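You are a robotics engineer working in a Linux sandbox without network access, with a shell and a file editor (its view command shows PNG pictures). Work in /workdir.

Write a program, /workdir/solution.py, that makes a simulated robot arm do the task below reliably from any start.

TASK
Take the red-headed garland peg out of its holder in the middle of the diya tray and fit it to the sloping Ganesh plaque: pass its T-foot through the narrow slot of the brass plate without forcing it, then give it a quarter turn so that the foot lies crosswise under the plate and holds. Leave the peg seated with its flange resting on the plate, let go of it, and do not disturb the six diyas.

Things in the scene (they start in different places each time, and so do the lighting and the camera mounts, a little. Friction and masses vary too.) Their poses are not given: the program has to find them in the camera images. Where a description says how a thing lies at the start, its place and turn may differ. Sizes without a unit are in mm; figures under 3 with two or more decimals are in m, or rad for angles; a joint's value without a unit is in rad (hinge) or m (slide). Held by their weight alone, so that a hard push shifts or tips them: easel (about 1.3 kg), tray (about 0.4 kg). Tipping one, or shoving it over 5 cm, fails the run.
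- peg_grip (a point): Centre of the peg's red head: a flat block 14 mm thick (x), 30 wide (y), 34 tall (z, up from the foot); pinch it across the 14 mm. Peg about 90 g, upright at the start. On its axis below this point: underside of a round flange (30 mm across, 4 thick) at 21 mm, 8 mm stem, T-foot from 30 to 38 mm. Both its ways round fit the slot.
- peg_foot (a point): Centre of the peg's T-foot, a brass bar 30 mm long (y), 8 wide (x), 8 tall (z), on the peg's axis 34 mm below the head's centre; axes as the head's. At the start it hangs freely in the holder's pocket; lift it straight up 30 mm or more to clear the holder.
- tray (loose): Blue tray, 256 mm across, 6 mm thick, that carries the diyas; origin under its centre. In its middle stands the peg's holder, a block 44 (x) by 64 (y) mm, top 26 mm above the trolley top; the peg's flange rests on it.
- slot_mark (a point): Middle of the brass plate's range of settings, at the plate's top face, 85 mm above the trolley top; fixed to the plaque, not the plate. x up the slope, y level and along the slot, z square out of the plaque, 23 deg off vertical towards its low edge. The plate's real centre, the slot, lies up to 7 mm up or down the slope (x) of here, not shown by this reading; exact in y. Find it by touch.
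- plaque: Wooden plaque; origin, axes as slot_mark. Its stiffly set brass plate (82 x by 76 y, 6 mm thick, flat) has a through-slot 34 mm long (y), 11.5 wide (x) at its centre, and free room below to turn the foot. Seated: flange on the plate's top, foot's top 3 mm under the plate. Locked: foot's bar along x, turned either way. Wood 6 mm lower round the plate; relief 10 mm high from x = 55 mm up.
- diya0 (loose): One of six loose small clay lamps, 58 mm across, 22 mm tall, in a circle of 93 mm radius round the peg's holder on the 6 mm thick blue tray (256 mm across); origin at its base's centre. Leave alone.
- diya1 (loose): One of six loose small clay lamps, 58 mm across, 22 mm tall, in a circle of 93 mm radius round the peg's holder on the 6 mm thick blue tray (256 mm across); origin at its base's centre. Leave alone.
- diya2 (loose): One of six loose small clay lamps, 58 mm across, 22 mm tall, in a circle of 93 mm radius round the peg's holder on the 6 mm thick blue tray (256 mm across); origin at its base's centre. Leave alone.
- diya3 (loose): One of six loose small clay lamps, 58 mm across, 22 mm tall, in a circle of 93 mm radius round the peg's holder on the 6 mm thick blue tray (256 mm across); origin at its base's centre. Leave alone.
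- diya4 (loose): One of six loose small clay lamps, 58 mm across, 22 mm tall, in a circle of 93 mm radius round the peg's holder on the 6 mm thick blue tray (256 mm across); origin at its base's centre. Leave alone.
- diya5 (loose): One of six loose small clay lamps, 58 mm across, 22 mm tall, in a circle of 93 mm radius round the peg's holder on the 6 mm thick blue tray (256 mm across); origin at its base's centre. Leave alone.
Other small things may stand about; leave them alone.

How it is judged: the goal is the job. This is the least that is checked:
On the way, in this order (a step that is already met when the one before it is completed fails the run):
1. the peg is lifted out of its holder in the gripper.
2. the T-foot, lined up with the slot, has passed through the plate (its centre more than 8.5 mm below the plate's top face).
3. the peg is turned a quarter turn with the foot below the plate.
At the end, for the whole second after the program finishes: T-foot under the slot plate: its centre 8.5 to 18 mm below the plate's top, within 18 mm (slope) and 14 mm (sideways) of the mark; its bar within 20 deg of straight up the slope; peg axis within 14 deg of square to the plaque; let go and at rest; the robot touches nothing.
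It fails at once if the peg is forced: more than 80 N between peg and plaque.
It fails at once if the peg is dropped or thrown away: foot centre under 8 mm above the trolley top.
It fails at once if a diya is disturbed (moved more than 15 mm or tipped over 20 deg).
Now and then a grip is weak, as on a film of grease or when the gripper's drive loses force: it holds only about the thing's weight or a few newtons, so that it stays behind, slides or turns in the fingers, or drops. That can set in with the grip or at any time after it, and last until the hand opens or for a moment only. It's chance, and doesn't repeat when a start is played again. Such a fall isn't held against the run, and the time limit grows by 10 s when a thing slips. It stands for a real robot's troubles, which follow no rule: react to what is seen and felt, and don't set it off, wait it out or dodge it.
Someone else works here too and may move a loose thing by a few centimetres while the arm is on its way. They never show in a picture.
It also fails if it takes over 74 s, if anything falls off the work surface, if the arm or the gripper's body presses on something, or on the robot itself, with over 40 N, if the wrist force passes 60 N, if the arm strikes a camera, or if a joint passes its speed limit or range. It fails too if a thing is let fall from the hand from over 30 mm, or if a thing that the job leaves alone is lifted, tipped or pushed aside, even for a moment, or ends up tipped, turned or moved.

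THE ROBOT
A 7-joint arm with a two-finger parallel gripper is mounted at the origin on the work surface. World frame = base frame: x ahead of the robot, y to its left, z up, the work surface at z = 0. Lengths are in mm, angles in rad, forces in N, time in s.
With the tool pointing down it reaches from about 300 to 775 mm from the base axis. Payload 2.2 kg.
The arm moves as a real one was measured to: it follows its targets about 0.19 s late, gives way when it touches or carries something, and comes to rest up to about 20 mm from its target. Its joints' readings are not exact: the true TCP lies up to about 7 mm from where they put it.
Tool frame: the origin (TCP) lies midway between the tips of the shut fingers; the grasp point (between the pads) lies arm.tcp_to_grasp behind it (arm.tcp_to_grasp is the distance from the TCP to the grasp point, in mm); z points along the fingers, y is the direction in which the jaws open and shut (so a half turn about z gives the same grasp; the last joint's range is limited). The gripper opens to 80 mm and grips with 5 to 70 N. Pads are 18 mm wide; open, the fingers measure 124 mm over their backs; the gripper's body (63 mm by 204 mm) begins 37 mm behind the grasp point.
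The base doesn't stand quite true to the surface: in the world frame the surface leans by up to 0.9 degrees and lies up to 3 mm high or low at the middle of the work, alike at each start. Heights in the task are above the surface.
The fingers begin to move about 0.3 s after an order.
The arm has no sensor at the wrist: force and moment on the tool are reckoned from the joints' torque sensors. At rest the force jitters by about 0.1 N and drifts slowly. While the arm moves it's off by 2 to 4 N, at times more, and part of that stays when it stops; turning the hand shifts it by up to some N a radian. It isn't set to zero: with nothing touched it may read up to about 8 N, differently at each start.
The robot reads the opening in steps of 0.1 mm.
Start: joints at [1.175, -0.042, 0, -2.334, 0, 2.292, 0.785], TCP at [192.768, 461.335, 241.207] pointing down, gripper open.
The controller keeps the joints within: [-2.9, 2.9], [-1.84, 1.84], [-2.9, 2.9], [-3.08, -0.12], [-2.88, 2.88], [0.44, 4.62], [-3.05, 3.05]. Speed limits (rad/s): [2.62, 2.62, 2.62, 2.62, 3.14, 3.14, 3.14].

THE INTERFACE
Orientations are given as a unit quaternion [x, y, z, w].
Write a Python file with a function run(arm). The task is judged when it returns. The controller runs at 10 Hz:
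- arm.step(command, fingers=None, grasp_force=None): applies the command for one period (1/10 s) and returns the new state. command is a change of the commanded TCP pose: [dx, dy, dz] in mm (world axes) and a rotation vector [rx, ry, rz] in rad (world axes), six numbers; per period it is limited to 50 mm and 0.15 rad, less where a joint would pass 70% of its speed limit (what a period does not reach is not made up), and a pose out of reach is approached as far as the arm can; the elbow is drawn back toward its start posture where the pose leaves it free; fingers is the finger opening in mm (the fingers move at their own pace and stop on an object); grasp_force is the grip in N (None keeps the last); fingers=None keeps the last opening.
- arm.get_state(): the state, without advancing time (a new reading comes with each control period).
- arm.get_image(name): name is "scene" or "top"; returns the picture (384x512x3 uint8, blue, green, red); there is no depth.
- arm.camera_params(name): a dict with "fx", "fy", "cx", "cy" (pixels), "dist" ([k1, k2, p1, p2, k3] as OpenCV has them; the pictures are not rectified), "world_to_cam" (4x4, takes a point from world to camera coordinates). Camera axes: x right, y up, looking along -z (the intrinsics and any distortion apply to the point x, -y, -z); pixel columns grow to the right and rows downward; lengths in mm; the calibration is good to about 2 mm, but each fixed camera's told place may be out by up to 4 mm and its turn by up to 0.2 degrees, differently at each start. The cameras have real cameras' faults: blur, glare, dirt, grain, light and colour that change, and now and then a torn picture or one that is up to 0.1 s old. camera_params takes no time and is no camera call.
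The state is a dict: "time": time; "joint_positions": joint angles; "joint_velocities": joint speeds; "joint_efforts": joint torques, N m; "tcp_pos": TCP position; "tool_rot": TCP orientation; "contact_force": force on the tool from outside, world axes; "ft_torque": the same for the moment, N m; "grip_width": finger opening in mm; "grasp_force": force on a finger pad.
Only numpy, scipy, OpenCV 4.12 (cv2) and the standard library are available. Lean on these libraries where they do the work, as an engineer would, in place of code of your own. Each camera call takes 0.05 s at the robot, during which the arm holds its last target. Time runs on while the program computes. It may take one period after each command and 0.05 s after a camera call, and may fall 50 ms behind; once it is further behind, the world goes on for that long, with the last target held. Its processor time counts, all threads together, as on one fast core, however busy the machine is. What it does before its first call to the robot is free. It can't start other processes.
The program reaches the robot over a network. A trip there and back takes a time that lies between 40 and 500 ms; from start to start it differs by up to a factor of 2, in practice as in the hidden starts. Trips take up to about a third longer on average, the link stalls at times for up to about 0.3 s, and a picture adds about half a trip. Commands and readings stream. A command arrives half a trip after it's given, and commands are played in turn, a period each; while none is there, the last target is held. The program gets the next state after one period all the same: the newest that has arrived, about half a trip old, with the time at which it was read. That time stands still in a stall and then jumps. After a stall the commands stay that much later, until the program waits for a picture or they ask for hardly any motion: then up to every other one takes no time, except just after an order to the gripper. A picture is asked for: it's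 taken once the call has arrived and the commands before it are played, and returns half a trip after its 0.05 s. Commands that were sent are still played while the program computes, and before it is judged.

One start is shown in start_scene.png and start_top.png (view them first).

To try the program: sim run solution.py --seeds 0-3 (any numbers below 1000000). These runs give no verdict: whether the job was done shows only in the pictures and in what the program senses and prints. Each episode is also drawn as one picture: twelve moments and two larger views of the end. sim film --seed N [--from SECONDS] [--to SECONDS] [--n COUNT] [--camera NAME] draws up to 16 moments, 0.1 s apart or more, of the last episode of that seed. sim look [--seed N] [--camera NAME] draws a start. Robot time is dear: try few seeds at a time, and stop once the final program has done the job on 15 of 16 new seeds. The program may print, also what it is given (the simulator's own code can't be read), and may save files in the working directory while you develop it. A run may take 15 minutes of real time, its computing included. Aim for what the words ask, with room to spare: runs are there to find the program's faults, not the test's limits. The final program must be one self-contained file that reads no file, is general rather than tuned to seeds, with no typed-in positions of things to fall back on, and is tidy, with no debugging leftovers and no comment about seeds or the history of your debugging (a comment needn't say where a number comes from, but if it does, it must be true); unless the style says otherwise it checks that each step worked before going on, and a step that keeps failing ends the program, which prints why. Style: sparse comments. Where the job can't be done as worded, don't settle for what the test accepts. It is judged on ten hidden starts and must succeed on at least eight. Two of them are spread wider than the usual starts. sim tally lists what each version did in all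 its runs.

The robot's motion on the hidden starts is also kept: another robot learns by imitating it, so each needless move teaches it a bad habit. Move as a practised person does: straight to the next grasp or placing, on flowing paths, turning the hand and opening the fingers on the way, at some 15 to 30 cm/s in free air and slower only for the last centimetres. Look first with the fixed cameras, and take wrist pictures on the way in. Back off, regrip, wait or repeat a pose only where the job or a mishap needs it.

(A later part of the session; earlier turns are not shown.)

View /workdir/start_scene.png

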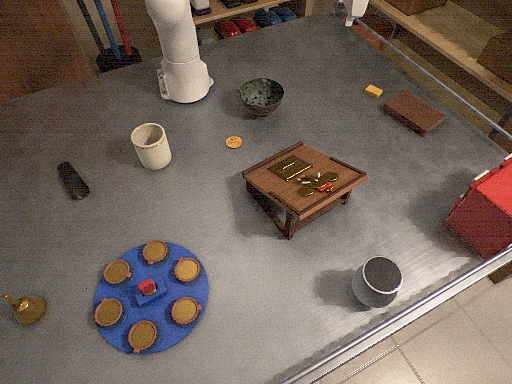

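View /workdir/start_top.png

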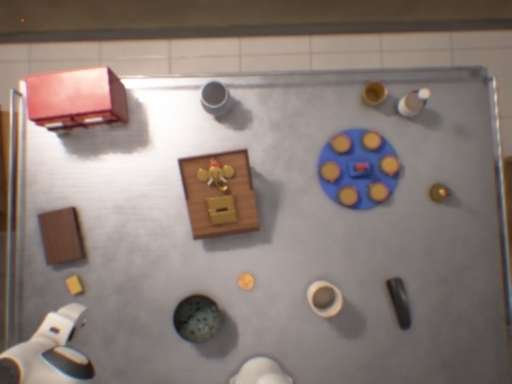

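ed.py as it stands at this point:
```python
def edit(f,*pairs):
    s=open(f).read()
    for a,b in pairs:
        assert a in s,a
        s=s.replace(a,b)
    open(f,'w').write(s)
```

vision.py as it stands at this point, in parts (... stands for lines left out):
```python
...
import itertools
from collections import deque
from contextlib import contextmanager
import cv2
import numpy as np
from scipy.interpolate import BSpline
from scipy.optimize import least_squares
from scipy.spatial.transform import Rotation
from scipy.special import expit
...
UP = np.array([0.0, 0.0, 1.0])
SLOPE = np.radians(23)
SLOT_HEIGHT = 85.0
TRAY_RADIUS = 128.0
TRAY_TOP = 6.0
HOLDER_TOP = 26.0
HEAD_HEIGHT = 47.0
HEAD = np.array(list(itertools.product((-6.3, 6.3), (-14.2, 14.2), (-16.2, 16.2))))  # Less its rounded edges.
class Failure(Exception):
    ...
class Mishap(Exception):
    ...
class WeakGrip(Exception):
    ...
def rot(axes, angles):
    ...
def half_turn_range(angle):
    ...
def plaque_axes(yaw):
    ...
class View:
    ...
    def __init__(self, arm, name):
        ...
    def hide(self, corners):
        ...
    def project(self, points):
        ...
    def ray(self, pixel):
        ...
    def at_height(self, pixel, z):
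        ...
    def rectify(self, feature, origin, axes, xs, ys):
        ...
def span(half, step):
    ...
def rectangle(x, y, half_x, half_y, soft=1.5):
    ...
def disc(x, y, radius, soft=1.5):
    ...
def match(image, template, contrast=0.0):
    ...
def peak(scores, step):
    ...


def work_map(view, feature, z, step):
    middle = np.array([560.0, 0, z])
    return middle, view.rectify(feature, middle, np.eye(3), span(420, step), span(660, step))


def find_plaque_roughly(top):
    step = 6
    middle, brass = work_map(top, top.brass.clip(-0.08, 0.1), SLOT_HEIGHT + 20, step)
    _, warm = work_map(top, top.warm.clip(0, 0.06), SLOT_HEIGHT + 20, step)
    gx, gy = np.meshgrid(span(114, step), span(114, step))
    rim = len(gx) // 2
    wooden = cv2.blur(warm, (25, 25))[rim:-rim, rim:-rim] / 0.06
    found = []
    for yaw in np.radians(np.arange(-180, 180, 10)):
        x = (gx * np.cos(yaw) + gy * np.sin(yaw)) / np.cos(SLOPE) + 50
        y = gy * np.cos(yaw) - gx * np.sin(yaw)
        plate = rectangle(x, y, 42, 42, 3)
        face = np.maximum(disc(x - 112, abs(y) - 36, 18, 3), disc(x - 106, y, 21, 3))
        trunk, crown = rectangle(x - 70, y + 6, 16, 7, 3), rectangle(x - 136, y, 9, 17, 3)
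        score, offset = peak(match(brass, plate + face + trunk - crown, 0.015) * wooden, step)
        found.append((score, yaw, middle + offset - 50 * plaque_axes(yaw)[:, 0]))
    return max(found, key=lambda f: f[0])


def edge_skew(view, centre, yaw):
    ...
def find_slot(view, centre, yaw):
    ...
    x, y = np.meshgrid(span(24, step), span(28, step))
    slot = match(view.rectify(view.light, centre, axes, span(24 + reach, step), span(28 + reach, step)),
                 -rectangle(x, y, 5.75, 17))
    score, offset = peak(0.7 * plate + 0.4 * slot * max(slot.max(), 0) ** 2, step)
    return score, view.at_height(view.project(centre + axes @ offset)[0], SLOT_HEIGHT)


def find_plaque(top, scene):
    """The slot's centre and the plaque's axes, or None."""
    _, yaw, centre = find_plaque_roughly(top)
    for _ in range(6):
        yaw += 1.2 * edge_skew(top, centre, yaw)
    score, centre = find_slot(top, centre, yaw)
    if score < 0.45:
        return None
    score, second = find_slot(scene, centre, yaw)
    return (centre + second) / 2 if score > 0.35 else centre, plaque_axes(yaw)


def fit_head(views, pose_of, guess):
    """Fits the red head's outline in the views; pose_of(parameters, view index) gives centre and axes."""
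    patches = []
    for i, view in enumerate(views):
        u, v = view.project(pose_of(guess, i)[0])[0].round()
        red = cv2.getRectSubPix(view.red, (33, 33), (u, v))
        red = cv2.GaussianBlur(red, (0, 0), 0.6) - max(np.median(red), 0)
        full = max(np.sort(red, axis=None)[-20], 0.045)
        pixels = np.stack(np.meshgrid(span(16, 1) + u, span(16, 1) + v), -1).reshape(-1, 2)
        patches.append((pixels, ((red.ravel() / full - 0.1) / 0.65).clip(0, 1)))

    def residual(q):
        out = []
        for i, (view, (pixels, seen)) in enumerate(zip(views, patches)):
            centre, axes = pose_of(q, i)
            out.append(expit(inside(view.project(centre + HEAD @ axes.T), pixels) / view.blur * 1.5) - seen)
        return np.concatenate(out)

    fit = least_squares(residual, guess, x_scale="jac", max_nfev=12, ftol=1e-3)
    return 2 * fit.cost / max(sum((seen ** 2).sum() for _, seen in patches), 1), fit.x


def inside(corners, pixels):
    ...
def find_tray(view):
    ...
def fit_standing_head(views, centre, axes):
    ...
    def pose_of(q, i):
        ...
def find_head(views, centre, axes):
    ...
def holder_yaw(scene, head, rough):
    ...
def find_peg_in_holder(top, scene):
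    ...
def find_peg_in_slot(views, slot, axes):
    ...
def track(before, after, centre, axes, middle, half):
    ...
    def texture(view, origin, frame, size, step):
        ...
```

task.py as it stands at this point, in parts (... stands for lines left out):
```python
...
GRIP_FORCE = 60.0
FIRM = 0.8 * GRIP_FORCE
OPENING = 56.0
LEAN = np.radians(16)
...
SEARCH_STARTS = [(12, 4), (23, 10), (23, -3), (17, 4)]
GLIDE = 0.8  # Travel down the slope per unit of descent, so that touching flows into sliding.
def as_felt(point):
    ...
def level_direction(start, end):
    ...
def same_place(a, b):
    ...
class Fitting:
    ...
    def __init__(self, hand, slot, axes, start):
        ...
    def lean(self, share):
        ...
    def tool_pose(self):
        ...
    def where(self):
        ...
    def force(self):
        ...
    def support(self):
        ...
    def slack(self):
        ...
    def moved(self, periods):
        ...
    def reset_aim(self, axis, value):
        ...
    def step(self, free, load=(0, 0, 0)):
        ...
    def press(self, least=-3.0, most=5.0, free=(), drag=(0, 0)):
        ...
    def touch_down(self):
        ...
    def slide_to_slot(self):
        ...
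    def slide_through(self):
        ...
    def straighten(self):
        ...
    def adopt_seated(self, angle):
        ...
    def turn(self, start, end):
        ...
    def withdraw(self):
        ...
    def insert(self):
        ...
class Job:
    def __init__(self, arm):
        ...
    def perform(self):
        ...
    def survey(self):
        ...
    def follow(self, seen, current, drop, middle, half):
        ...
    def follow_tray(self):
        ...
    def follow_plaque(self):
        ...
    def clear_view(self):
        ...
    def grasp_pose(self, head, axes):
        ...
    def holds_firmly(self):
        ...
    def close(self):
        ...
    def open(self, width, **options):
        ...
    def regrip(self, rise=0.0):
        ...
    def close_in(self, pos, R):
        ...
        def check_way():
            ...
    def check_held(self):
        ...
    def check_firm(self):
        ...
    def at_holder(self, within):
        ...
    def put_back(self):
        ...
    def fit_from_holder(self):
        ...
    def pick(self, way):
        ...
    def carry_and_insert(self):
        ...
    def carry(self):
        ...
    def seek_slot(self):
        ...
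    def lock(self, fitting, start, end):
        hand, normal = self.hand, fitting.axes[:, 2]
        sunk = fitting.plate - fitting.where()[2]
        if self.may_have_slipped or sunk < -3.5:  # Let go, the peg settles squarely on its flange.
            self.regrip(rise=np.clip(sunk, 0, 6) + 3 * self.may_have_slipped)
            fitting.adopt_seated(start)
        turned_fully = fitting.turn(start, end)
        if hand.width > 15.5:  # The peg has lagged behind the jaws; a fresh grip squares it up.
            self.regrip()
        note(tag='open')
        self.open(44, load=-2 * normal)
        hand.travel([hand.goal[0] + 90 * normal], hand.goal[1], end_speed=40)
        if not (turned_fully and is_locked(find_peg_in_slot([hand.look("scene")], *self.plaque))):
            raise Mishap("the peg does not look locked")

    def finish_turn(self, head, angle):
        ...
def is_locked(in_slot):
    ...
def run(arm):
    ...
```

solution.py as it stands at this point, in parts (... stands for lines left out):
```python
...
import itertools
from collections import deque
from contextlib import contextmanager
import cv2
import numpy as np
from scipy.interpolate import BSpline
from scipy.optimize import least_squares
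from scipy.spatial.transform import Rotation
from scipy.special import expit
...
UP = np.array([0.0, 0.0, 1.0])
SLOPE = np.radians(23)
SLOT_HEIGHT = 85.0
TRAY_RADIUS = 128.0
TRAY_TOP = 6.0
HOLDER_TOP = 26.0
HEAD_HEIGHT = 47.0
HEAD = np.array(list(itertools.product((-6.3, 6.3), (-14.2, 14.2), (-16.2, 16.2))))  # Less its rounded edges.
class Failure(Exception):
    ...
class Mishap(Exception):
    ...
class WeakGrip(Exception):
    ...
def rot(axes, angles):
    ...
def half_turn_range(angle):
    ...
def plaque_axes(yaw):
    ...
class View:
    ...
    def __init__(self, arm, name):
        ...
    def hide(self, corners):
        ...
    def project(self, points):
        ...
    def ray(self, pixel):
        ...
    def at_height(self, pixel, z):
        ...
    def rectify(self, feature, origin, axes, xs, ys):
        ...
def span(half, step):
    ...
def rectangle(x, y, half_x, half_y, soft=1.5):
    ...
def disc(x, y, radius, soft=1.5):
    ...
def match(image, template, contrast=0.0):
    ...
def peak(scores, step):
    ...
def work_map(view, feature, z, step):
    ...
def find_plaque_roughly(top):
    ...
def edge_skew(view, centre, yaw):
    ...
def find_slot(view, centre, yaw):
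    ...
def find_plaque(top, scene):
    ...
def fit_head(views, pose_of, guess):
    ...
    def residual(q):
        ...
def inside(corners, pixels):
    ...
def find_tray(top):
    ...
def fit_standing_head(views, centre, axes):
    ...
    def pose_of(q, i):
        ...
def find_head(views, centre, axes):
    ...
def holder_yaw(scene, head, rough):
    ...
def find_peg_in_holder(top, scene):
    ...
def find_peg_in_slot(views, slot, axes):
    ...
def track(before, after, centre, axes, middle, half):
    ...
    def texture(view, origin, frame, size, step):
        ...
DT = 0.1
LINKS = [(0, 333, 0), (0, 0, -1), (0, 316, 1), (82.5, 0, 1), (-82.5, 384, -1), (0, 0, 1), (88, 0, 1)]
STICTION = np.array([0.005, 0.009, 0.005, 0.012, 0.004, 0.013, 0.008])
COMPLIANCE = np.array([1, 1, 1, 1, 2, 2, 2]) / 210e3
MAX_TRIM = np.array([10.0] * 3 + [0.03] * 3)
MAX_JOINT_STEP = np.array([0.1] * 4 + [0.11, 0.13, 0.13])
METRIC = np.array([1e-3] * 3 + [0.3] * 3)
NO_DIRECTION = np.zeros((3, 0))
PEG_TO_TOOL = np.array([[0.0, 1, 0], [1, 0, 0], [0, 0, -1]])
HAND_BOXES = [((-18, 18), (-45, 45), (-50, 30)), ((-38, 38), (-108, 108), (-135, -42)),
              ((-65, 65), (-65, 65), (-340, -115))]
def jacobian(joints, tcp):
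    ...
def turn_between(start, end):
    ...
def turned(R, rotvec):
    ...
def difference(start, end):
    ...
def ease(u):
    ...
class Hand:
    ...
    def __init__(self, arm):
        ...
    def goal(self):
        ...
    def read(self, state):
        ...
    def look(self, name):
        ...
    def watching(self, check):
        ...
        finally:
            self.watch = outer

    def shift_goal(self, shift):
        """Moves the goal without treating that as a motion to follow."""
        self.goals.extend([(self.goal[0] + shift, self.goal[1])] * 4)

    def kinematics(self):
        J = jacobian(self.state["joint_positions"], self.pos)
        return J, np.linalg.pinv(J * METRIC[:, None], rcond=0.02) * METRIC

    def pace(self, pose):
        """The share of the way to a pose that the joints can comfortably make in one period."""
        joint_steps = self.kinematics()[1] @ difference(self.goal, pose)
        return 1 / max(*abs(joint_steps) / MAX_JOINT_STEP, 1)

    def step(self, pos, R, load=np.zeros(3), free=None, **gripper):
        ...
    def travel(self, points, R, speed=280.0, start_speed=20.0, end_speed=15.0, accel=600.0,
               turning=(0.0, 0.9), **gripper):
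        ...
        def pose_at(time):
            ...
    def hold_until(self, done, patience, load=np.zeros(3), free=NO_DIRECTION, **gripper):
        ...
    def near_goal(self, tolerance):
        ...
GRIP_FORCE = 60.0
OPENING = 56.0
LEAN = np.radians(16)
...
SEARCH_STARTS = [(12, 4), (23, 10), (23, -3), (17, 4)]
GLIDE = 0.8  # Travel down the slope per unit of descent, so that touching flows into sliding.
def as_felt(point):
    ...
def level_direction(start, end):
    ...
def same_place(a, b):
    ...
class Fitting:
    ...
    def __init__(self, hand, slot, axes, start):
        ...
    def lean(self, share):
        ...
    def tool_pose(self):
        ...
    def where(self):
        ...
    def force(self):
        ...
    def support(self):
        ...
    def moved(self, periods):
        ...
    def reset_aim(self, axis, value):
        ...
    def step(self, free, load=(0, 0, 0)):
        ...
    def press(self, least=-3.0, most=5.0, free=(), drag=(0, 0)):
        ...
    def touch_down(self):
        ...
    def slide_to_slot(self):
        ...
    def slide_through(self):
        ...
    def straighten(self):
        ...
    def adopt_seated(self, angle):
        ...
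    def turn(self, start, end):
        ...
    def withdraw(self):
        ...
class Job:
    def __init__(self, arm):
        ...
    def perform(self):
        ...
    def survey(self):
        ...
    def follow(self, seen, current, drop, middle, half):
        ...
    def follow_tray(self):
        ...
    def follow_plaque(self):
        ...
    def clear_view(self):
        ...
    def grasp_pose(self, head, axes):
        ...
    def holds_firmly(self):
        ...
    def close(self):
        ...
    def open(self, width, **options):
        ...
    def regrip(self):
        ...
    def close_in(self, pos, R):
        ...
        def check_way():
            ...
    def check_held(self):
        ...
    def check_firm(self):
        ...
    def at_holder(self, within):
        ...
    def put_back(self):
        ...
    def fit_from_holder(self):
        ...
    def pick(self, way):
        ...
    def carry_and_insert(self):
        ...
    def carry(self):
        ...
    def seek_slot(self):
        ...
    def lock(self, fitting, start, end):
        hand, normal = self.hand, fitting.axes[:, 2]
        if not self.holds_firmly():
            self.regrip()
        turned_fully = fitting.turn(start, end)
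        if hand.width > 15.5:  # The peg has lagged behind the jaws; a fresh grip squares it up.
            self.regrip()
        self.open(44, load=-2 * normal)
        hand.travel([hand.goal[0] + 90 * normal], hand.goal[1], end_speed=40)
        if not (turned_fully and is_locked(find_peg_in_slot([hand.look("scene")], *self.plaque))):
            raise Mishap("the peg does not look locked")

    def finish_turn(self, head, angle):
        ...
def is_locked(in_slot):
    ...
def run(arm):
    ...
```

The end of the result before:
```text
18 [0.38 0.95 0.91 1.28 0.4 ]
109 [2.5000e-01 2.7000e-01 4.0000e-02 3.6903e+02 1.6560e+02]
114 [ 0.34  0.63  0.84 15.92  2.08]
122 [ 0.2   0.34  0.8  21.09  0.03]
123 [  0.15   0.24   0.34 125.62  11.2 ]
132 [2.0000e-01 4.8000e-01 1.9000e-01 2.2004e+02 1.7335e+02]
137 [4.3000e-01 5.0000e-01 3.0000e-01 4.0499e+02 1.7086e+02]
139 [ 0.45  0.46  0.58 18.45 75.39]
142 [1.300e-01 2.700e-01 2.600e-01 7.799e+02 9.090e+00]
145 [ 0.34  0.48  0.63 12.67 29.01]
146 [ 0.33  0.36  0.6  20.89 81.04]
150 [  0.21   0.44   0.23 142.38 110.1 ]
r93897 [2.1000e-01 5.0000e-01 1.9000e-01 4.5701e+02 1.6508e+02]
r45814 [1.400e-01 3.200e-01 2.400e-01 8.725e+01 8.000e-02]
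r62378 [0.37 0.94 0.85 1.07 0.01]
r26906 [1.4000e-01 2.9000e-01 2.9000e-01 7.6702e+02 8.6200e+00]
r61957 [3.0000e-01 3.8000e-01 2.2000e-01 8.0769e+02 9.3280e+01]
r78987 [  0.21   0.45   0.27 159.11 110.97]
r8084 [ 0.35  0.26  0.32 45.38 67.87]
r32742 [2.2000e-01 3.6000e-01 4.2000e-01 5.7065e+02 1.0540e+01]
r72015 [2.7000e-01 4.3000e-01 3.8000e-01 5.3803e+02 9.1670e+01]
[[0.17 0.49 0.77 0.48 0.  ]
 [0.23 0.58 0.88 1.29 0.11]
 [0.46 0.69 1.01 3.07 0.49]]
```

```bash
cd /workdir && python3 - <<'E'
from ed import edit
s=open('vision.py').read()
edit('vision.py',(s[s.index('def find_plaque(top'):s.index('\n\ndef fit_head')],'''def find_plaque(top, scene):
    """The slot's centre and the plaque's axes, or None."""
    for view, other, needed in ((top, scene, 0.45), (scene, top, 0.6)):
        _, yaw, centre = find_plaque_roughly(view)
        for _ in range(6):
            yaw += 1.2 * edge_skew(view, centre, yaw)
        score, centre = find_slot(view, centre, yaw)
        if score > needed:
            score, second = find_slot(other, centre, yaw)
            return (centre + second) / 2 if score > 0.35 else centre, plaque_axes(yaw)
    return None
'''),("def find_plaque_roughly(top)","def find_plaque_roughly(view)"),("work_map(top, top.brass","work_map(view, view.brass"),("work_map(top, top.warm","work_map(view, view.warm"))
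E
python3 tv2.py | head -6
cat > inj3.py <<'E'

_k=None;_st=Fitting.straighten;_th=Fitting.slide_through
def _lowplate(f):
    Fitting.straighten=_st;f.plate-=9;return _st(f)
def _denied(f):
    Fitting.slide_through=_th;_th(f);return False
class _Loose:
    def __init__(s,a):s.a=a;s.on=False;s.used=False
    def __getattr__(s,n):return getattr(s.a,n)
    def step(s,c,**k):
        if 'fingers' in k:s.on=False
        if _D['tag']=='o_slot' and not s.used:k.update(fingers=13.6,grasp_force=5);s.on=s.used=True
        st=dict(s.a.step(c,**k))
        if s.on:_D.setdefault('sq',[]).append(round(st['grasp_force'],1));st['grasp_force']=27
        return st
_run2=run
def run(arm):
    k=int(abs(arm.camera_params('top')['world_to_cam'][0][3])*1e4)%100000
    if k==34857:Fitting.straighten=_lowplate
    elif k==82115:Fitting.slide_through=_denied
    else:arm=_Loose(arm)
    _run2(arm);print(_D.get('sq',[])[::4])
E
cat vision.py motion.py task.py dbg.py inj3.py > devi.py; sim run devi.py --seeds 213,215,31 | grep -v printed:
```

```text
92 0 276
[[6.2000e-01 4.7000e-01 2.8000e-01 0.0000e+00 0.0000e+00]
 [8.0000e-01 5.7000e-01 1.0000e+00 4.0000e+00 0.0000e+00]
 [8.6000e-01 7.9000e-01 3.7600e+00 5.6600e+00 1.9000e-01]
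 [8.9000e-01 8.5000e-01 7.8600e+00 1.4160e+01 7.8300e+00]
 [9.1000e-01 8.7000e-01 1.8860e+01 4.6443e+02 4.5701e+02]]
seed 213: ran (20.31 s, 0.38 s of it while the program computed)
  peaks (forces smoothed over 0.04 s; joint_speed as a share of its limit): {'wrist_N': 12.89, 'joint_speed': 0.7}
    head 2 0.1 128 [  2.8  -1.9  10.3 -10.9]
    track 0.8 [-0. -0.  0.] 0.0
    grasp err [-0.1  0.7 -0.3] 5.0
    track 0.9 [ 0.2 -0.4  0. ] 0.0
      touch_down True 9.8 [10.   3.5 -2.3] -2.3 1.0 13.7 60
      slide_to_slot True 11.5 [-5.2  2.3 -4.3] -2.9 1.0 13.7 60
      slide_through True 12.7 [ -5.9  15.7 -14.2] -2.9 1.0 13.7 60
      withdraw False 13.5 [ -6.3  17.9 -15.9] -1.9 1.0 13.7 60
      straighten True 14.9 [-2.8  4.9 -3. ] -1.9 1.0 13.7 60
      turn True 16.9 [-2.2  4.2 -2.9] -1.9 1.0 13.7 60
    head 1 0.04 -86 [1.5 2.2]
    The peg is seated and locked.
    END [0. 0. 0.]
    track 0.8 [ 1.7 -1.2  0. ] 0.0
    track 0.94 [ 0.3 -0.3  0. ] 0.0
    vmax [0.68 0.25 0.69 0.33 0.55 0.2  0.6 ] F 10.7
    id 82115 S [ 481. -177.   91.] P [674. 239.  50.]
    []
seed 215: ran (25.55 s, 0.45 s of it while the program computed)
  peaks (forces smoothed over 0.04 s; joint_speed as a share of its limit): {'wrist_N': 9.95, 'joint_speed': 0.33}; upsets: ['easel was moved 25 mm at 8.0 s']
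    head 2 0.06 -17 [ 0.8 -3.4  2.7  1.8]
    track 0.77 [0. 0. 0.] 0.0
    grasp err [-0.9  3.2  0.1] 5.9
    track 0.78 [-15.6  18.9   0. ] 0.0
    track 0.76 [-15.6  18.9   0. ] 0.0
      touch_down True 10.6 [13.7 -5.   2.3] 2.3 -1.0 13.7 60
      slide_to_slot True 12.2 [-3.2 -3.5  0.2] 1.9 -1.0 13.7 60
      slide_through True 13.2 [ -7.7 -17.   -9.2] 1.9 -1.0 13.7 60
      straighten False 16.6 [-6.3 -5.5  4.1] -7.1 -1.0 13.7 60
      withdraw False 18.6 [-12.8  -7.2  11.6] 8.6 -1.0 13.7 60
      straighten True 19.9 [-14.9  -7.4   8.6] 8.6 -1.0 13.7 60
      turn True 22.1 [-9.1 -1.9  8.8] 8.6 -1.0 13.7 60
    head 1 0.03 82 [-23.1   9.1]
    The peg is seated and locked.
    END [-15.6  18.9   0. ]
    track 0.75 [-29.8  14.6   0. ] -1.0
    track 0.92 [0.5 0.3 0. ] 0.0
    vmax [0.31 0.33 0.3  0.21 0.24 0.15 0.32] F 12.8
    id 34857 S [626. 209.  88.] P [ 493. -272.   54.]
    []
seed 31: ran (20.72 s, 0.48 s of it while the program computed)
  peaks (forces smoothed over 0.04 s; joint_speed as a share of its limit): {'wrist_N': 8.94, 'joint_speed': 0.45}; upsets: ['easel was moved 18 mm at 6.5 s']
    head 2 0.09 134 [ 0.8  0.5 -9.2  0.2]
    track 0.81 [ 0.3 -0.2  0. ] 0.0
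    grasp err [ 1.3  0.3 -0.4] 4.8
    track 0.82 [ 0.6 18.   0. ] 0.0
    track 0.8 [ 0.6 18.   0. ] 0.0
      touch_down True 9.3 [11.9  3.6 -1. ] -1.0 1.0 13.7 60
      slide_to_slot True 10.4 [-3.5  5.2 -7.4] -1.6 1.0 14.6 27
      slide_through True 11.4 [ -8.7  21.7 -17.6] -1.6 1.0 15.0 27
      straighten True 13.4 [-8.3  6.6 -1.5] -1.6 1.0 14.0 27
    Poor grip: gripping again.
      turn True 17.2 [-4.5 -2.1 -2.7] -2.2 1.0 13.7 60
    head 1 0.13 88 [-23.8   1.4]
    The peg is seated and locked.
    END [ 0.6 18.   0. ]
    track 0.81 [-6.9 18.9  0. ] 0.0
    track 0.93 [-0.6 -0.1  0. ] 0.0
    vmax [0.44 0.23 0.42 0.17 0.25 0.21 0.29] F 11.2
    id 36854 S [ 598. -150.   91.] P [575. 173.  51.]
    [59.6, 5.0, 5.0, 5.3, 5.1, 5.0, 5.0, 5.0, 5.0, 5.0, 5.0]
seed 31 drawn, picture: /workdir/pics/film_75_31.png
seed 213 drawn, picture: /workdir/pics/film_75_213.png
seed 215 drawn, picture: /workdir/pics/film_75_215.png
3 run
```

```bash
cd /workdir && python3 - <<'E'
import pickle,numpy as np
np.set_printoptions(linewidth=200,formatter={'float':lambda x:f'{x:.2f}'.rstrip('0')})
exec(open('vision.py').read()+open('motion.py').read())
L=pickle.load(open(f'data/r82115.pkl','rb'))['log']
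for p,l in list(zip(L,L[1:])):
    if 6.8<l['time']<15.2 and (np.abs(l['joint_velocities']).max()>.9 or round(l['time']*10)%5==0):
        J=jacobian(l['joint_positions'],np.array(l['tcp_pos']));inv=np.linalg.pinv(J*METRIC[:,None],rcond=.02)*METRIC;sv=np.linalg.svd(J*METRIC[:,None])[1]
        print(round(l['time'],1),l['tag'],np.round(l['joint_positions'],2),np.round(l['joint_velocities'],1),(inv@difference((p['gp'],p['gR']),(l['gp'],l['gR']))*10).round(1),np.round(l['gp']-l['tcp_pos']),round(sv[-1]/sv[0],3),np.degrees(turn_between(Rotation.from_quat(l['tool_rot']).as_matrix(),l['gR'])).round())
E
```

```text
7.0 lift [0.28 0.17 -0.21 -2.25 -0.45 2.58 -0.03] [-0.2 -0.5 -0.3 -0.8 -0.9 0.6 -0.2] [-0.2 -0.4 -0.3 -0.7 -0.7 0.6 -0.2] [-51. -56. 7.] 0.104 [-4. -3. 9.]
7.1 lift [0.25 0.12 -0.24 -2.32 -0.54 2.64 -0.04] [-0.3 -0.5 -0.3 -0.7 -0.9 0.6 -0.1] [-0.2 -0.4 -0.3 -0.6 -0.7 0.6 -0.2] [-49. -55. 6.] 0.095 [-3. -3. 8.]
7.5 lift [0.08 -0.01 -0.34 -2.54 -0.86 2.87 -0.1] [-0.5 -0.1 -0.2 -0.3 -0.5 0.5 -0.3] [-0.3 0.1 -0.3 -0.1 -0.3 0.4 -0.1] [-28. -47. -7.] 0.063 [-0. -1. 2.]
8.0 lift [-0.1 0.04 -0.38 -2.6 -1.04 3.05 -0.14] [-0.1 0.2 0. 0.1 -0.4 0.2 0.3] [0. 0. -0. 0. -0. 0. 0.] [13. -3. -6.] 0.038 [-0. -1. 0.]
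8.5 near [-0.1 0.1 -0.38 -2.55 -1.11 3.08 -0.07] [0. 0.1 0. 0.1 -0.2 0. 0.3] [0.1 0.2 -0.1 0.1 -0.3 0.1 0.4] [7. -1. -13.] 0.034 [-0. -0. -0.]
9.0 h_down [-0.1 0.19 -0.39 -2.49 -1.28 3.12 0.12] [-0. 0.1 -0.1 0.1 -0.3 0.1 0.3] [0. 0.1 -0.1 0. -0.2 0. 0.2] [-0. 0. -3.] 0.03 [0. -0. 0.]
9.5 h_down [-0.1 0.23 -0.4 -2.46 -1.41 3.14 0.24] [-0. 0.1 -0. 0. -0.3 0. 0.3] [0. 0.1 -0.1 0. -0.2 0. 0.2] [-0. 1. -2.] 0.028 [-0. -0. 0.]
10.0 o_slot [-0.1 0.24 -0.4 -2.44 -1.55 3.14 0.38] [-0.1 -0. 0. 0. -0.1 -0. 0.1] [0. 0. -0. 0. -0.1 0. 0.1] [-5. 1. -2.] 0.027 [0. 0. 0.]
10.5 o_slot [-0.16 0.24 -0.35 -2.43 -1.6 3.14 0.42] [-0.1 -0. 0.1 0. -0.1 0. 0.1] [-0. -0. -0. -0. -0.1 0. 0.1] [-9. 1. -4.] 0.026 [0. 1. -0.]
11.0 o_slot [-0.24 0.23 -0.28 -2.43 -1.66 3.14 0.47] [-0.1 -0. 0.1 -0. -0.1 -0. 0.1] [-0. -0. 0. -0. -0.1 0. 0.1] [-9. 2. -4.] 0.027 [-0. 1. -0.]
11.5 o_slot [-0.31 0.23 -0.21 -2.43 -1.73 3.12 0.52] [-0.1 -0. 0.2 -0. -0.1 -0. 0.1] [-0. 0. 0. 0. -0.2 0. 0.2] [-10. 2. -3.] 0.029 [-0. 0. -0.]
12.0 hrough [-0.35 0.23 -0.14 -2.43 -1.73 3.1 0.54] [-0.1 0. 0.1 -0. 0. -0.1 0.] [0. 0. 0. 0. -0. -0. 0.1] [-3. -1. -0.] 0.032 [-0. 1. 0.]
12.5 hrough [-0.39 0.24 -0.09 -2.43 -1.73 3.07 0.54] [-0.1 0. 0.1 -0. 0. -0.1 -0.] [0. 0. 0. 0. -0. -0. 0.1] [-1. 2. 1.] 0.035 [0. 0. -0.]
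13.0 thdraw [-0.42 0.25 -0.05 -2.43 -1.73 3.06 0.54] [-0. -0. 0. -0. 0. 0. 0.] [0. -0.1 -0. -0.1 0.1 0. -0.1] [-4. -3. 10.] 0.037 [0. -0. -0.]
13.5 thdraw [-0.44 0.25 -0.04 -2.44 -1.68 3.06 0.5] [-0. -0. 0. -0. 0.2 -0. -0.2] [-0. -0.1 -0. -0.1 0.1 0. -0.2] [-8. -2. 21.] 0.037 [-0. -1. 1.]
14.0 ighten [-0.45 0.25 -0.02 -2.44 -1.7 3.07 0.51] [-0.1 0.1 0. 0.1 -0. 0.1 -0.] [-0.1 0.1 -0.1 0.1 0.2 0.4 -0.3] [3. -8. 2.] 0.036 [5. -1. 2.]
14.3 ighten [-0.51 0.28 -0.02 -2.44 -1.56 3.18 0.34] [-0.3 0.1 0.1 -0.1 1.2 0.3 -1.3] [-0.2 0.1 0. -0.1 0.9 0.4 -1.] [-0. -3. 0.] 0.021 [5. -0. 3.]
14.4 ighten [-0.56 0.29 0.02 -2.45 -1.4 3.21 0.16] [-0.7 0.1 0.7 -0.2 1.7 0.2 -1.9] [-0.1 0.1 -0. 0. -0.1 0.3 -0.1] [-4. -1. 0.] 0.018 [4. -0. 3.]
14.5 ighten [-0.65 0.3 0.1 -2.47 -1.25 3.21 -0.01] [-1.2 0.1 1.2 -0.2 1.5 -0. -1.8] [-0.1 0.1 -0. 0. -0. 0.2 -0.1] [-6. 0. -1.] 0.019 [4. -1. 3.]
14.6 ighten [-0.78 0.31 0.23 -2.5 -1.12 3.21 -0.17] [-1.3 0.1 1.2 -0.2 1.1 0. -1.4] [-0.6 0.1 0.6 -0. 0.4 -0. -0.6] [-5. -0. -2.] 0.021 [3. -1. 2.]
14.7 ighten [-0.9 0.32 0.34 -2.52 -1.03 3.21 -0.28] [-0.9 0.1 0.9 -0.1 0.6 0. -0.9] [-0.2 0. 0.2 -0. 0.1 -0. -0.2] [-3. -0. -1.] 0.024 [2. -0. 2.]
15.0 turn [-1.02 0.34 0.46 -2.53 -0.91 3.22 -0.43] [-0. -0. 0.1 -0. 0.3 0. -0.3] [0. -0. -0. -0. 0.1 0. 0.1] [-3. 0. -1.] 0.03 [1. 0. -0.]
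```

```bash
cd /workdir && python3 - <<'E'
from ed import edit
edit('motion.py',("def kinematics(self):","def kinematics(self, cutoff=0.02):"),("rcond=0.02","rcond=cutoff"),
("self.kinematics()[1] @","self.kinematics(cutoff=0.003)[1] @"),
("return 1 / max(*abs(joint_steps) / MAX_JOINT_STEP, 1)","return 1 / np.clip(max(abs(joint_steps) / MAX_JOINT_STEP), 1, 3)"))
edit('task.py',("        note(tag='open')\n","        note(tag='open')\n        left_at = self.plaque[0] + fitting.axes @ fitting.where()\n"),
('[hand.look("scene")], *self.plaque)','[hand.look("scene")], left_at, fitting.axes)'))
E
cat vision.py motion.py task.py | grep -vE '^\s*note\(' > solution.py; awk 'length>120{print FNR}' solution.py; sed -n '/def holds_firmly/,/def close_in/p;/def carry_and_insert/,/def finish_turn/p' solution.py; sim run solution.py --seeds 300-304 | grep -v printed:
```

```text
    def holds_firmly(self):
        return 12 < self.hand.width < 15.5 and self.hand.squeeze > FIRM

    def close(self):
        hand = self.hand
        hand.hold_until(lambda: self.holds_firmly() or hand.width < 8, 1.6, fingers=0, grasp_force=GRIP_FORCE)
        self.gripped_at, self.last_held = (hand.pos, hand.goal[1]), hand.pos
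        self.weak_periods, self.may_have_slipped = 0, False
        return self.holds_firmly()

    def open(self, width, **options):
        enough = min(width - 4, max(self.hand.width, 14) + 6)
        if not self.hand.hold_until(lambda: self.hand.width > enough, 2.0, fingers=width, **options):
            raise Failure("the gripper does not open")

    def regrip(self, rise=0.0):
        print("Poor grip: gripping again.")
        pos, R = self.hand.goal
        for _ in range(2):
            self.open(36)
            self.hand.step(pos - rise * R[:, 2], R, free=NO_DIRECTION)
            if self.close():
                return
        raise Mishap("the fingers get no hold on the head")

    def close_in(self, pos, R):
    def carry_and_insert(self):
        """Returns the fitting once the peg is seated, or None after a fresh grip in the holder."""
        try:
            with self.hand.watching(self.check_firm):
                self.carry()
                return self.seek_slot()
        except WeakGrip:
            with self.hand.watching(self.check_held):
                self.put_back()
            if self.hand.pos[2] < self.gripped_at[0][2] + 6:
                self.regrip()
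            return None

    def carry(self):
        pos = self.hand.goal[0]
        over, R = Fitting(self.hand, *self.plaque, (22, 4, 34)).tool_pose()
        self.hand.travel([pos + 30 * UP, pos + 160 * UP, over + 60 * self.plaque[1][:, 2], over], R,
                         accel=350, end_speed=50, turning=(0.12, 0.88))

    def seek_slot(self):
        for x, y in SEARCH_STARTS:
            self.follow_plaque()
            fitting = Fitting(self.hand, *self.plaque, (x + 9 * GLIDE, y, 9))
            near, R = fitting.tool_pose()
            self.hand.travel([near + fitting.axes @ [6, 0, 18], near + fitting.axes @ [5 * GLIDE, 0, 5], near], R,
                             speed=100, start_speed=40, end_speed=21)
            with self.hand.watching(self.check_held):
                if fitting.insert():
                    return fitting
            print("The foot did not go in.")
        raise Failure("the slot could not be found by touch")

    def lock(self, fitting, start, end):
        hand, normal = self.hand, fitting.axes[:, 2]
        sunk = fitting.plate - fitting.where()[2]
        if self.may_have_slipped or sunk < -3.5:  # Let go, the peg settles squarely on its flange.
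            self.regrip(rise=np.clip(sunk, 0, 6) + 3 * self.may_have_slipped)
            fitting.adopt_seated(start)
        turned_fully = fitting.turn(start, end)
        if hand.width > 15.5:  # The peg has lagged behind the jaws; a fresh grip squares it up.
            self.regrip()
        left_at = self.plaque[0] + fitting.axes @ fitting.where()
        self.open(44, load=-2 * normal)
        hand.travel([hand.goal[0] + 90 * normal], hand.goal[1], end_speed=40)
        if not (turned_fully and is_locked(find_peg_in_slot([hand.look("scene")], left_at, fitting.axes))):
            raise Mishap("the peg does not look locked")

    def finish_turn(self, head, angle):
seed 300: ran (17.58 s, 0.3 s of it while the program computed)
  peaks (forces smoothed over 0.04 s; joint_speed as a share of its limit): {'wrist_N': 8.54, 'joint_speed': 0.44}; upsets: ['easel was moved 15 mm at 7.3 s']
    The peg is seated and locked.
seed 301: ran (19.59 s, 0.32 s of it while the program computed)
  peaks (forces smoothed over 0.04 s; joint_speed as a share of its limit): {'wrist_N': 12.2, 'joint_speed': 0.42}; upsets: ['easel was moved 23 mm at 8.4 s']
    Poor grip: gripping again.
    The peg is seated and locked.
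seed 302: ran (17.84 s, 0.31 s of it while the program computed)
  peaks (forces smoothed over 0.04 s; joint_speed as a share of its limit): {'wrist_N': 9.93, 'joint_speed': 0.43}; upsets: ['easel was moved 35 mm at 7.0 s']
    The peg is seated and locked.
seed 303: ran (17.13 s, 0.26 s of it while the program computed)
  peaks (forces smoothed over 0.04 s; joint_speed as a share of its limit): {'wrist_N': 10.78, 'joint_speed': 0.41}
    The peg is seated and locked.
seed 304: ran (18.09 s, 0.28 s of it while the program computed)
  peaks (forces smoothed over 0.04 s; joint_speed as a share of its limit): {'wrist_N': 11.98, 'joint_speed': 0.67}
    The peg is seated and locked.
seed 300 drawn, picture: /workdir/pics/film_80_300.png
seed 301 drawn, picture: /workdir/pics/film_80_301.png
seed 302 drawn, picture: /workdir/pics/film_80_302.png
seed 303 drawn, picture: /workdir/pics/film_80_303.png
seed 304 drawn, picture: /workdir/pics/film_80_304.png
5 run
```

```bash
cd /workdir && sim run solution.py --seeds 305-310 | grep -vE 'printed:|drawn'
```

```text
seed 305: ran (22.35 s, 0.33 s of it while the program computed)
  peaks (forces smoothed over 0.04 s; joint_speed as a share of its limit): {'wrist_N': 11.92, 'joint_speed': 0.69}; upsets: ['easel was moved 32 mm at 6.5 s']
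    Poor grip: gripping again.
    The peg is seated and locked.
seed 306: ran (17.6 s, 0.32 s of it while the program computed)
  peaks (forces smoothed over 0.04 s; joint_speed as a share of its limit): {'wrist_N': 8.05, 'joint_speed': 0.44}; upsets: ['easel was moved 31 mm at 6.2 s']
    The peg is seated and locked.
seed 307: ran (18.67 s, 0.23 s of it while the program computed)
  peaks (forces smoothed over 0.04 s; joint_speed as a share of its limit): {'wrist_N': 10.75, 'joint_speed': 0.59}
    The peg is seated and locked.
seed 308: ran (17.82 s, 0.33 s of it while the program computed)
  peaks (forces smoothed over 0.04 s; joint_speed as a share of its limit): {'wrist_N': 10.57, 'joint_speed': 0.4}; upsets: ['easel was moved 21 mm at 6.9 s']
    The peg is seated and locked.
seed 309: ran (21.35 s, 0.26 s of it while the program computed)
  peaks (forces smoothed over 0.04 s; joint_speed as a share of its limit): {'wrist_N': 11.69, 'joint_speed': 0.7}
    Poor grip: gripping again.
    The peg is seated and locked.
seed 310: ran (20.11 s, 0.22 s of it while the program computed)
  peaks (forces smoothed over 0.04 s; joint_speed as a share of its limit): {'wrist_N': 11.76, 'joint_speed': 0.35}
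    Poor grip: gripping again.
    The peg is seated and locked.
6 run
```

```bash
cd /workdir && sim run solution.py --seeds 311-315 | grep -vE 'printed:|drawn'; python3 - <<'E'
import cv2,numpy as np,glob,os
T=[];F=[]
for s in range(300,316):
    a=cv2.imread(max(glob.glob(f'pics/film_*_{s}.png'),key=os.path.getmtime));e=a[675:,600:]
    x=e[150:410,80:560].copy();x=cv2.convertScaleAbs(x,alpha=130/x.mean());cv2.putText(x,str(s),(4,18),0,.6,(0,255,255),2);T.append(x)
cv2.imwrite('z0.png',np.vstack([np.hstack(T[i:i+4]) for i in range(0,16,4)]))
E
```

View /workdir/z0.png

```text
seed 311: ran (18.75 s, 0.26 s of it while the program computed)
  peaks (forces smoothed over 0.04 s; joint_speed as a share of its limit): {'wrist_N': 12.2, 'joint_speed': 0.43}
    The peg is seated and locked.
seed 312: ran (19.82 s, 0.31 s of it while the program computed)
  peaks (forces smoothed over 0.04 s; joint_speed as a share of its limit): {'wrist_N': 9.02, 'joint_speed': 0.35}; upsets: ['easel was moved 31 mm at 9.3 s']
    The peg is seated and locked.
seed 313: ran (18.28 s, 0.33 s of it while the program computed)
  peaks (forces smoothed over 0.04 s; joint_speed as a share of its limit): {'wrist_N': 9.4, 'joint_speed': 0.5}; upsets: ['easel was moved 16 mm at 2.0 s']
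    The peg is seated and locked.
seed 314: ran (17.48 s, 0.32 s of it while the program computed)
  peaks (forces smoothed over 0.04 s; joint_speed as a share of its limit): {'wrist_N': 11.53, 'joint_speed': 0.55}; upsets: ['easel was moved 18 mm at 6.5 s']
    The peg is seated and locked.
seed 315: ran (17.99 s, 0.27 s of it while the program computed)
  peaks (forces smoothed over 0.04 s; joint_speed as a share of its limit): {'wrist_N': 10.98, 'joint_speed': 0.41}
    The peg is seated and locked.
5 run
```

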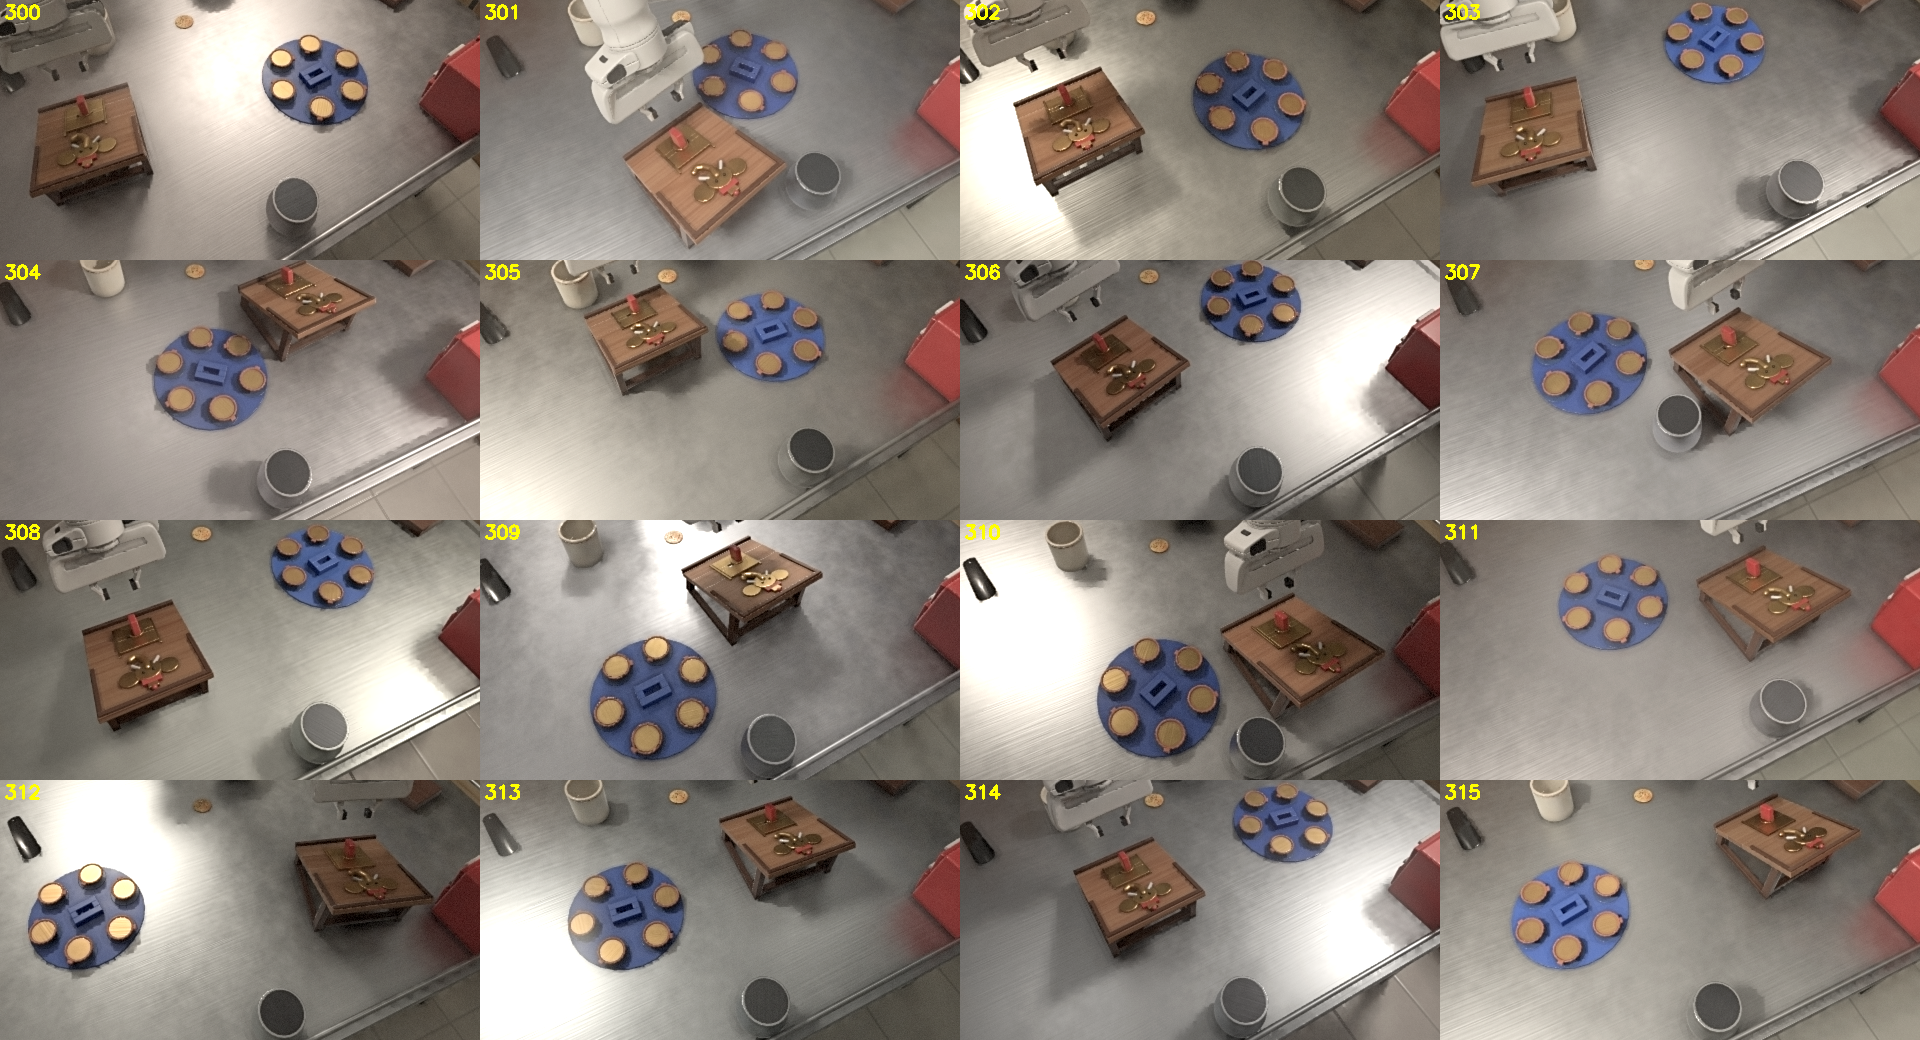

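```bash
cd /workdir && python3 - <<'E'
import cv2,numpy as np
a=cv2.copyMakeBorder(cv2.imread('z0.png'),40,40,40,40,0)
P=[(83,108),(680,140),(1065,97),(1529,101),(289,280),(633,307),(1101,345),(1730,337),(136,626),(736,556),(1281,625),(1753,570),(350,851),(771,815),(1125,864),(1773,815)]
T=[cv2.resize(a[y+12:y+72,x:x+80],None,fx=5,fy=5,interpolation=cv2.INTER_CUBIC) for x,y in P]
cv2.imwrite('z1.png',np.vstack([np.hstack(T[i:i+4]) for i in range(0,16,4)]))
E
sim tally | tail -14; grep -cE 'note\(|seed|pickle' solution.py
```

View /workdir/z1.png

```text
versions 1-6: 26 runs
version 7, dev.py: 5 runs, on seeds 7,12-15; peak wrist force 11 N, highest fall 0 mm, largest shift of a thing to be left alone 1 mm
version 8, dev.py: 5 runs, on seeds 7,14,16-18; peak wrist force 14 N, highest fall 0 mm, largest shift of a thing to be left alone 1 mm
version 9, devi.py: 5 runs, on seeds 0-3,18; peak wrist force 14 N, highest fall 0 mm, largest shift of a thing to be left alone 3 mm
version 10, dev.py: 6 runs, on seeds 20-23,128,150; peak wrist force 12 N, highest fall 0 mm, largest shift of a thing to be left alone 0 mm
version 11, dev.py: 2 runs, on seeds 3,11; peak wrist force 11 N, highest fall 0 mm, largest shift of a thing to be left alone 0 mm
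version 12, dev.py: 3 runs, on seeds 114,127,142; peak wrist force 15 N, highest fall 0 mm, largest shift of a thing to be left alone 1 mm
version 13, devi.py: 1 runs, on seeds 30; peak wrist force 10 N, highest fall 0 mm, largest shift of a thing to be left alone 0 mm
version 14, solution.py: 16 runs, on seeds 200-215; peak wrist force 14 N, highest fall 0 mm, largest shift of a thing to be left alone 4 mm
version 15, dev.py: 2 runs, on seeds 213,215; peak wrist force 10 N, highest fall 0 mm, largest shift of a thing to be left alone 0 mm
version 16, dev.py: 1 runs, on seeds 213; peak wrist force 0 N, highest fall 0 mm, largest shift of a thing to be left alone 0 mm
version 17, devi.py: 3 runs, on seeds 31,213,215; peak wrist force 13 N, highest fall 0 mm, largest shift of a thing to be left alone 0 mm
version 18, solution.py as it stands: 16 runs, on seeds 300-315; peak wrist force 12 N, highest fall 0 mm, largest shift of a thing to be left alone 3 mm
0
```

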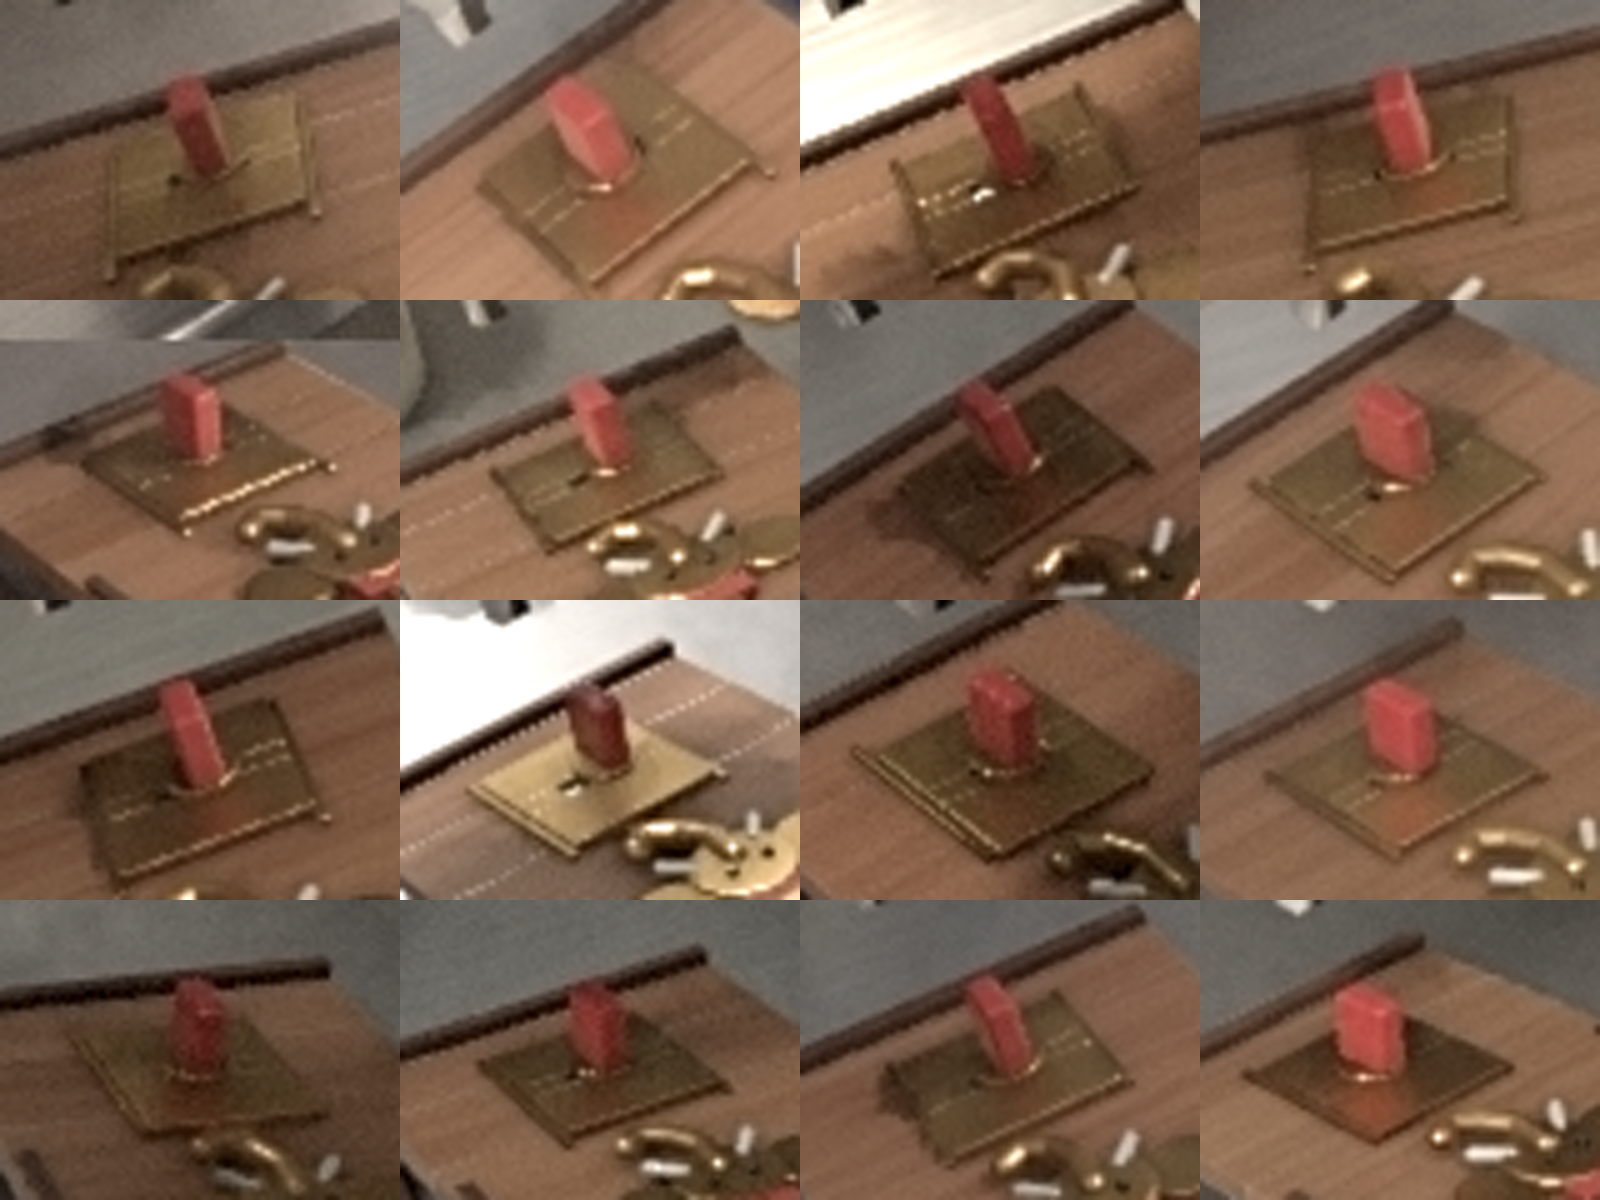

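```bash
cd /workdir && python3 - <<'E'
import cv2,numpy as np,glob,os
for s in [*range(300,316),207,215]:
    fs=glob.glob(f'pics/film_*_{s}.png');a=cv2.imread((max if s>=300 else min)(fs,key=os.path.getmtime)).astype('f4')
    B=[((x[...,0]-x[...,2])/(x.sum(2)+20)).clip(-.15,.25) for x in(a[:225,:300],a[450:675,900:])]
    _,_,_,c=cv2.minMaxLoc(cv2.GaussianBlur(B[1].clip(.05),(0,0),14))
    yy,xx=np.mgrid[:225,:300];r=np.hypot(xx-c[0],yy-c[1]);m=((r<36)&(r>14)).astype('u1')
    _,W=cv2.findTransformECC(B[0],B[1],np.eye(2,3,dtype='f4'),cv2.MOTION_EUCLIDEAN,(3,80,1e-6),m,1)
    print(s,'tray shift ~%.1f mm, turn %.1f deg'%(4.3*np.linalg.norm(W@[*c,1]-c),np.degrees(W[1,0])))
E
```

```text
300 tray shift ~0.3 mm, turn -0.1 deg
301 tray shift ~0.9 mm, turn -0.5 deg
302 tray shift ~0.3 mm, turn 0.1 deg
303 tray shift ~0.0 mm, turn -0.0 deg
304 tray shift ~0.1 mm, turn 0.0 deg
305 tray shift ~0.6 mm, turn 0.1 deg
306 tray shift ~0.1 mm, turn -0.0 deg
307 tray shift ~0.1 mm, turn 0.0 deg
308 tray shift ~0.1 mm, turn -0.0 deg
309 tray shift ~2.5 mm, turn -0.0 deg
310 tray shift ~0.1 mm, turn -0.0 deg
311 tray shift ~0.1 mm, turn 0.1 deg
312 tray shift ~1.7 mm, turn 0.1 deg
313 tray shift ~0.0 mm, turn 0.0 deg
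314 tray shift ~1.0 mm, turn -0.1 deg
315 tray shift ~0.0 mm, turn -0.0 deg
207 tray shift ~3.4 mm, turn 0.0 deg
215 tray shift ~0.0 mm, turn 0.0 deg
```

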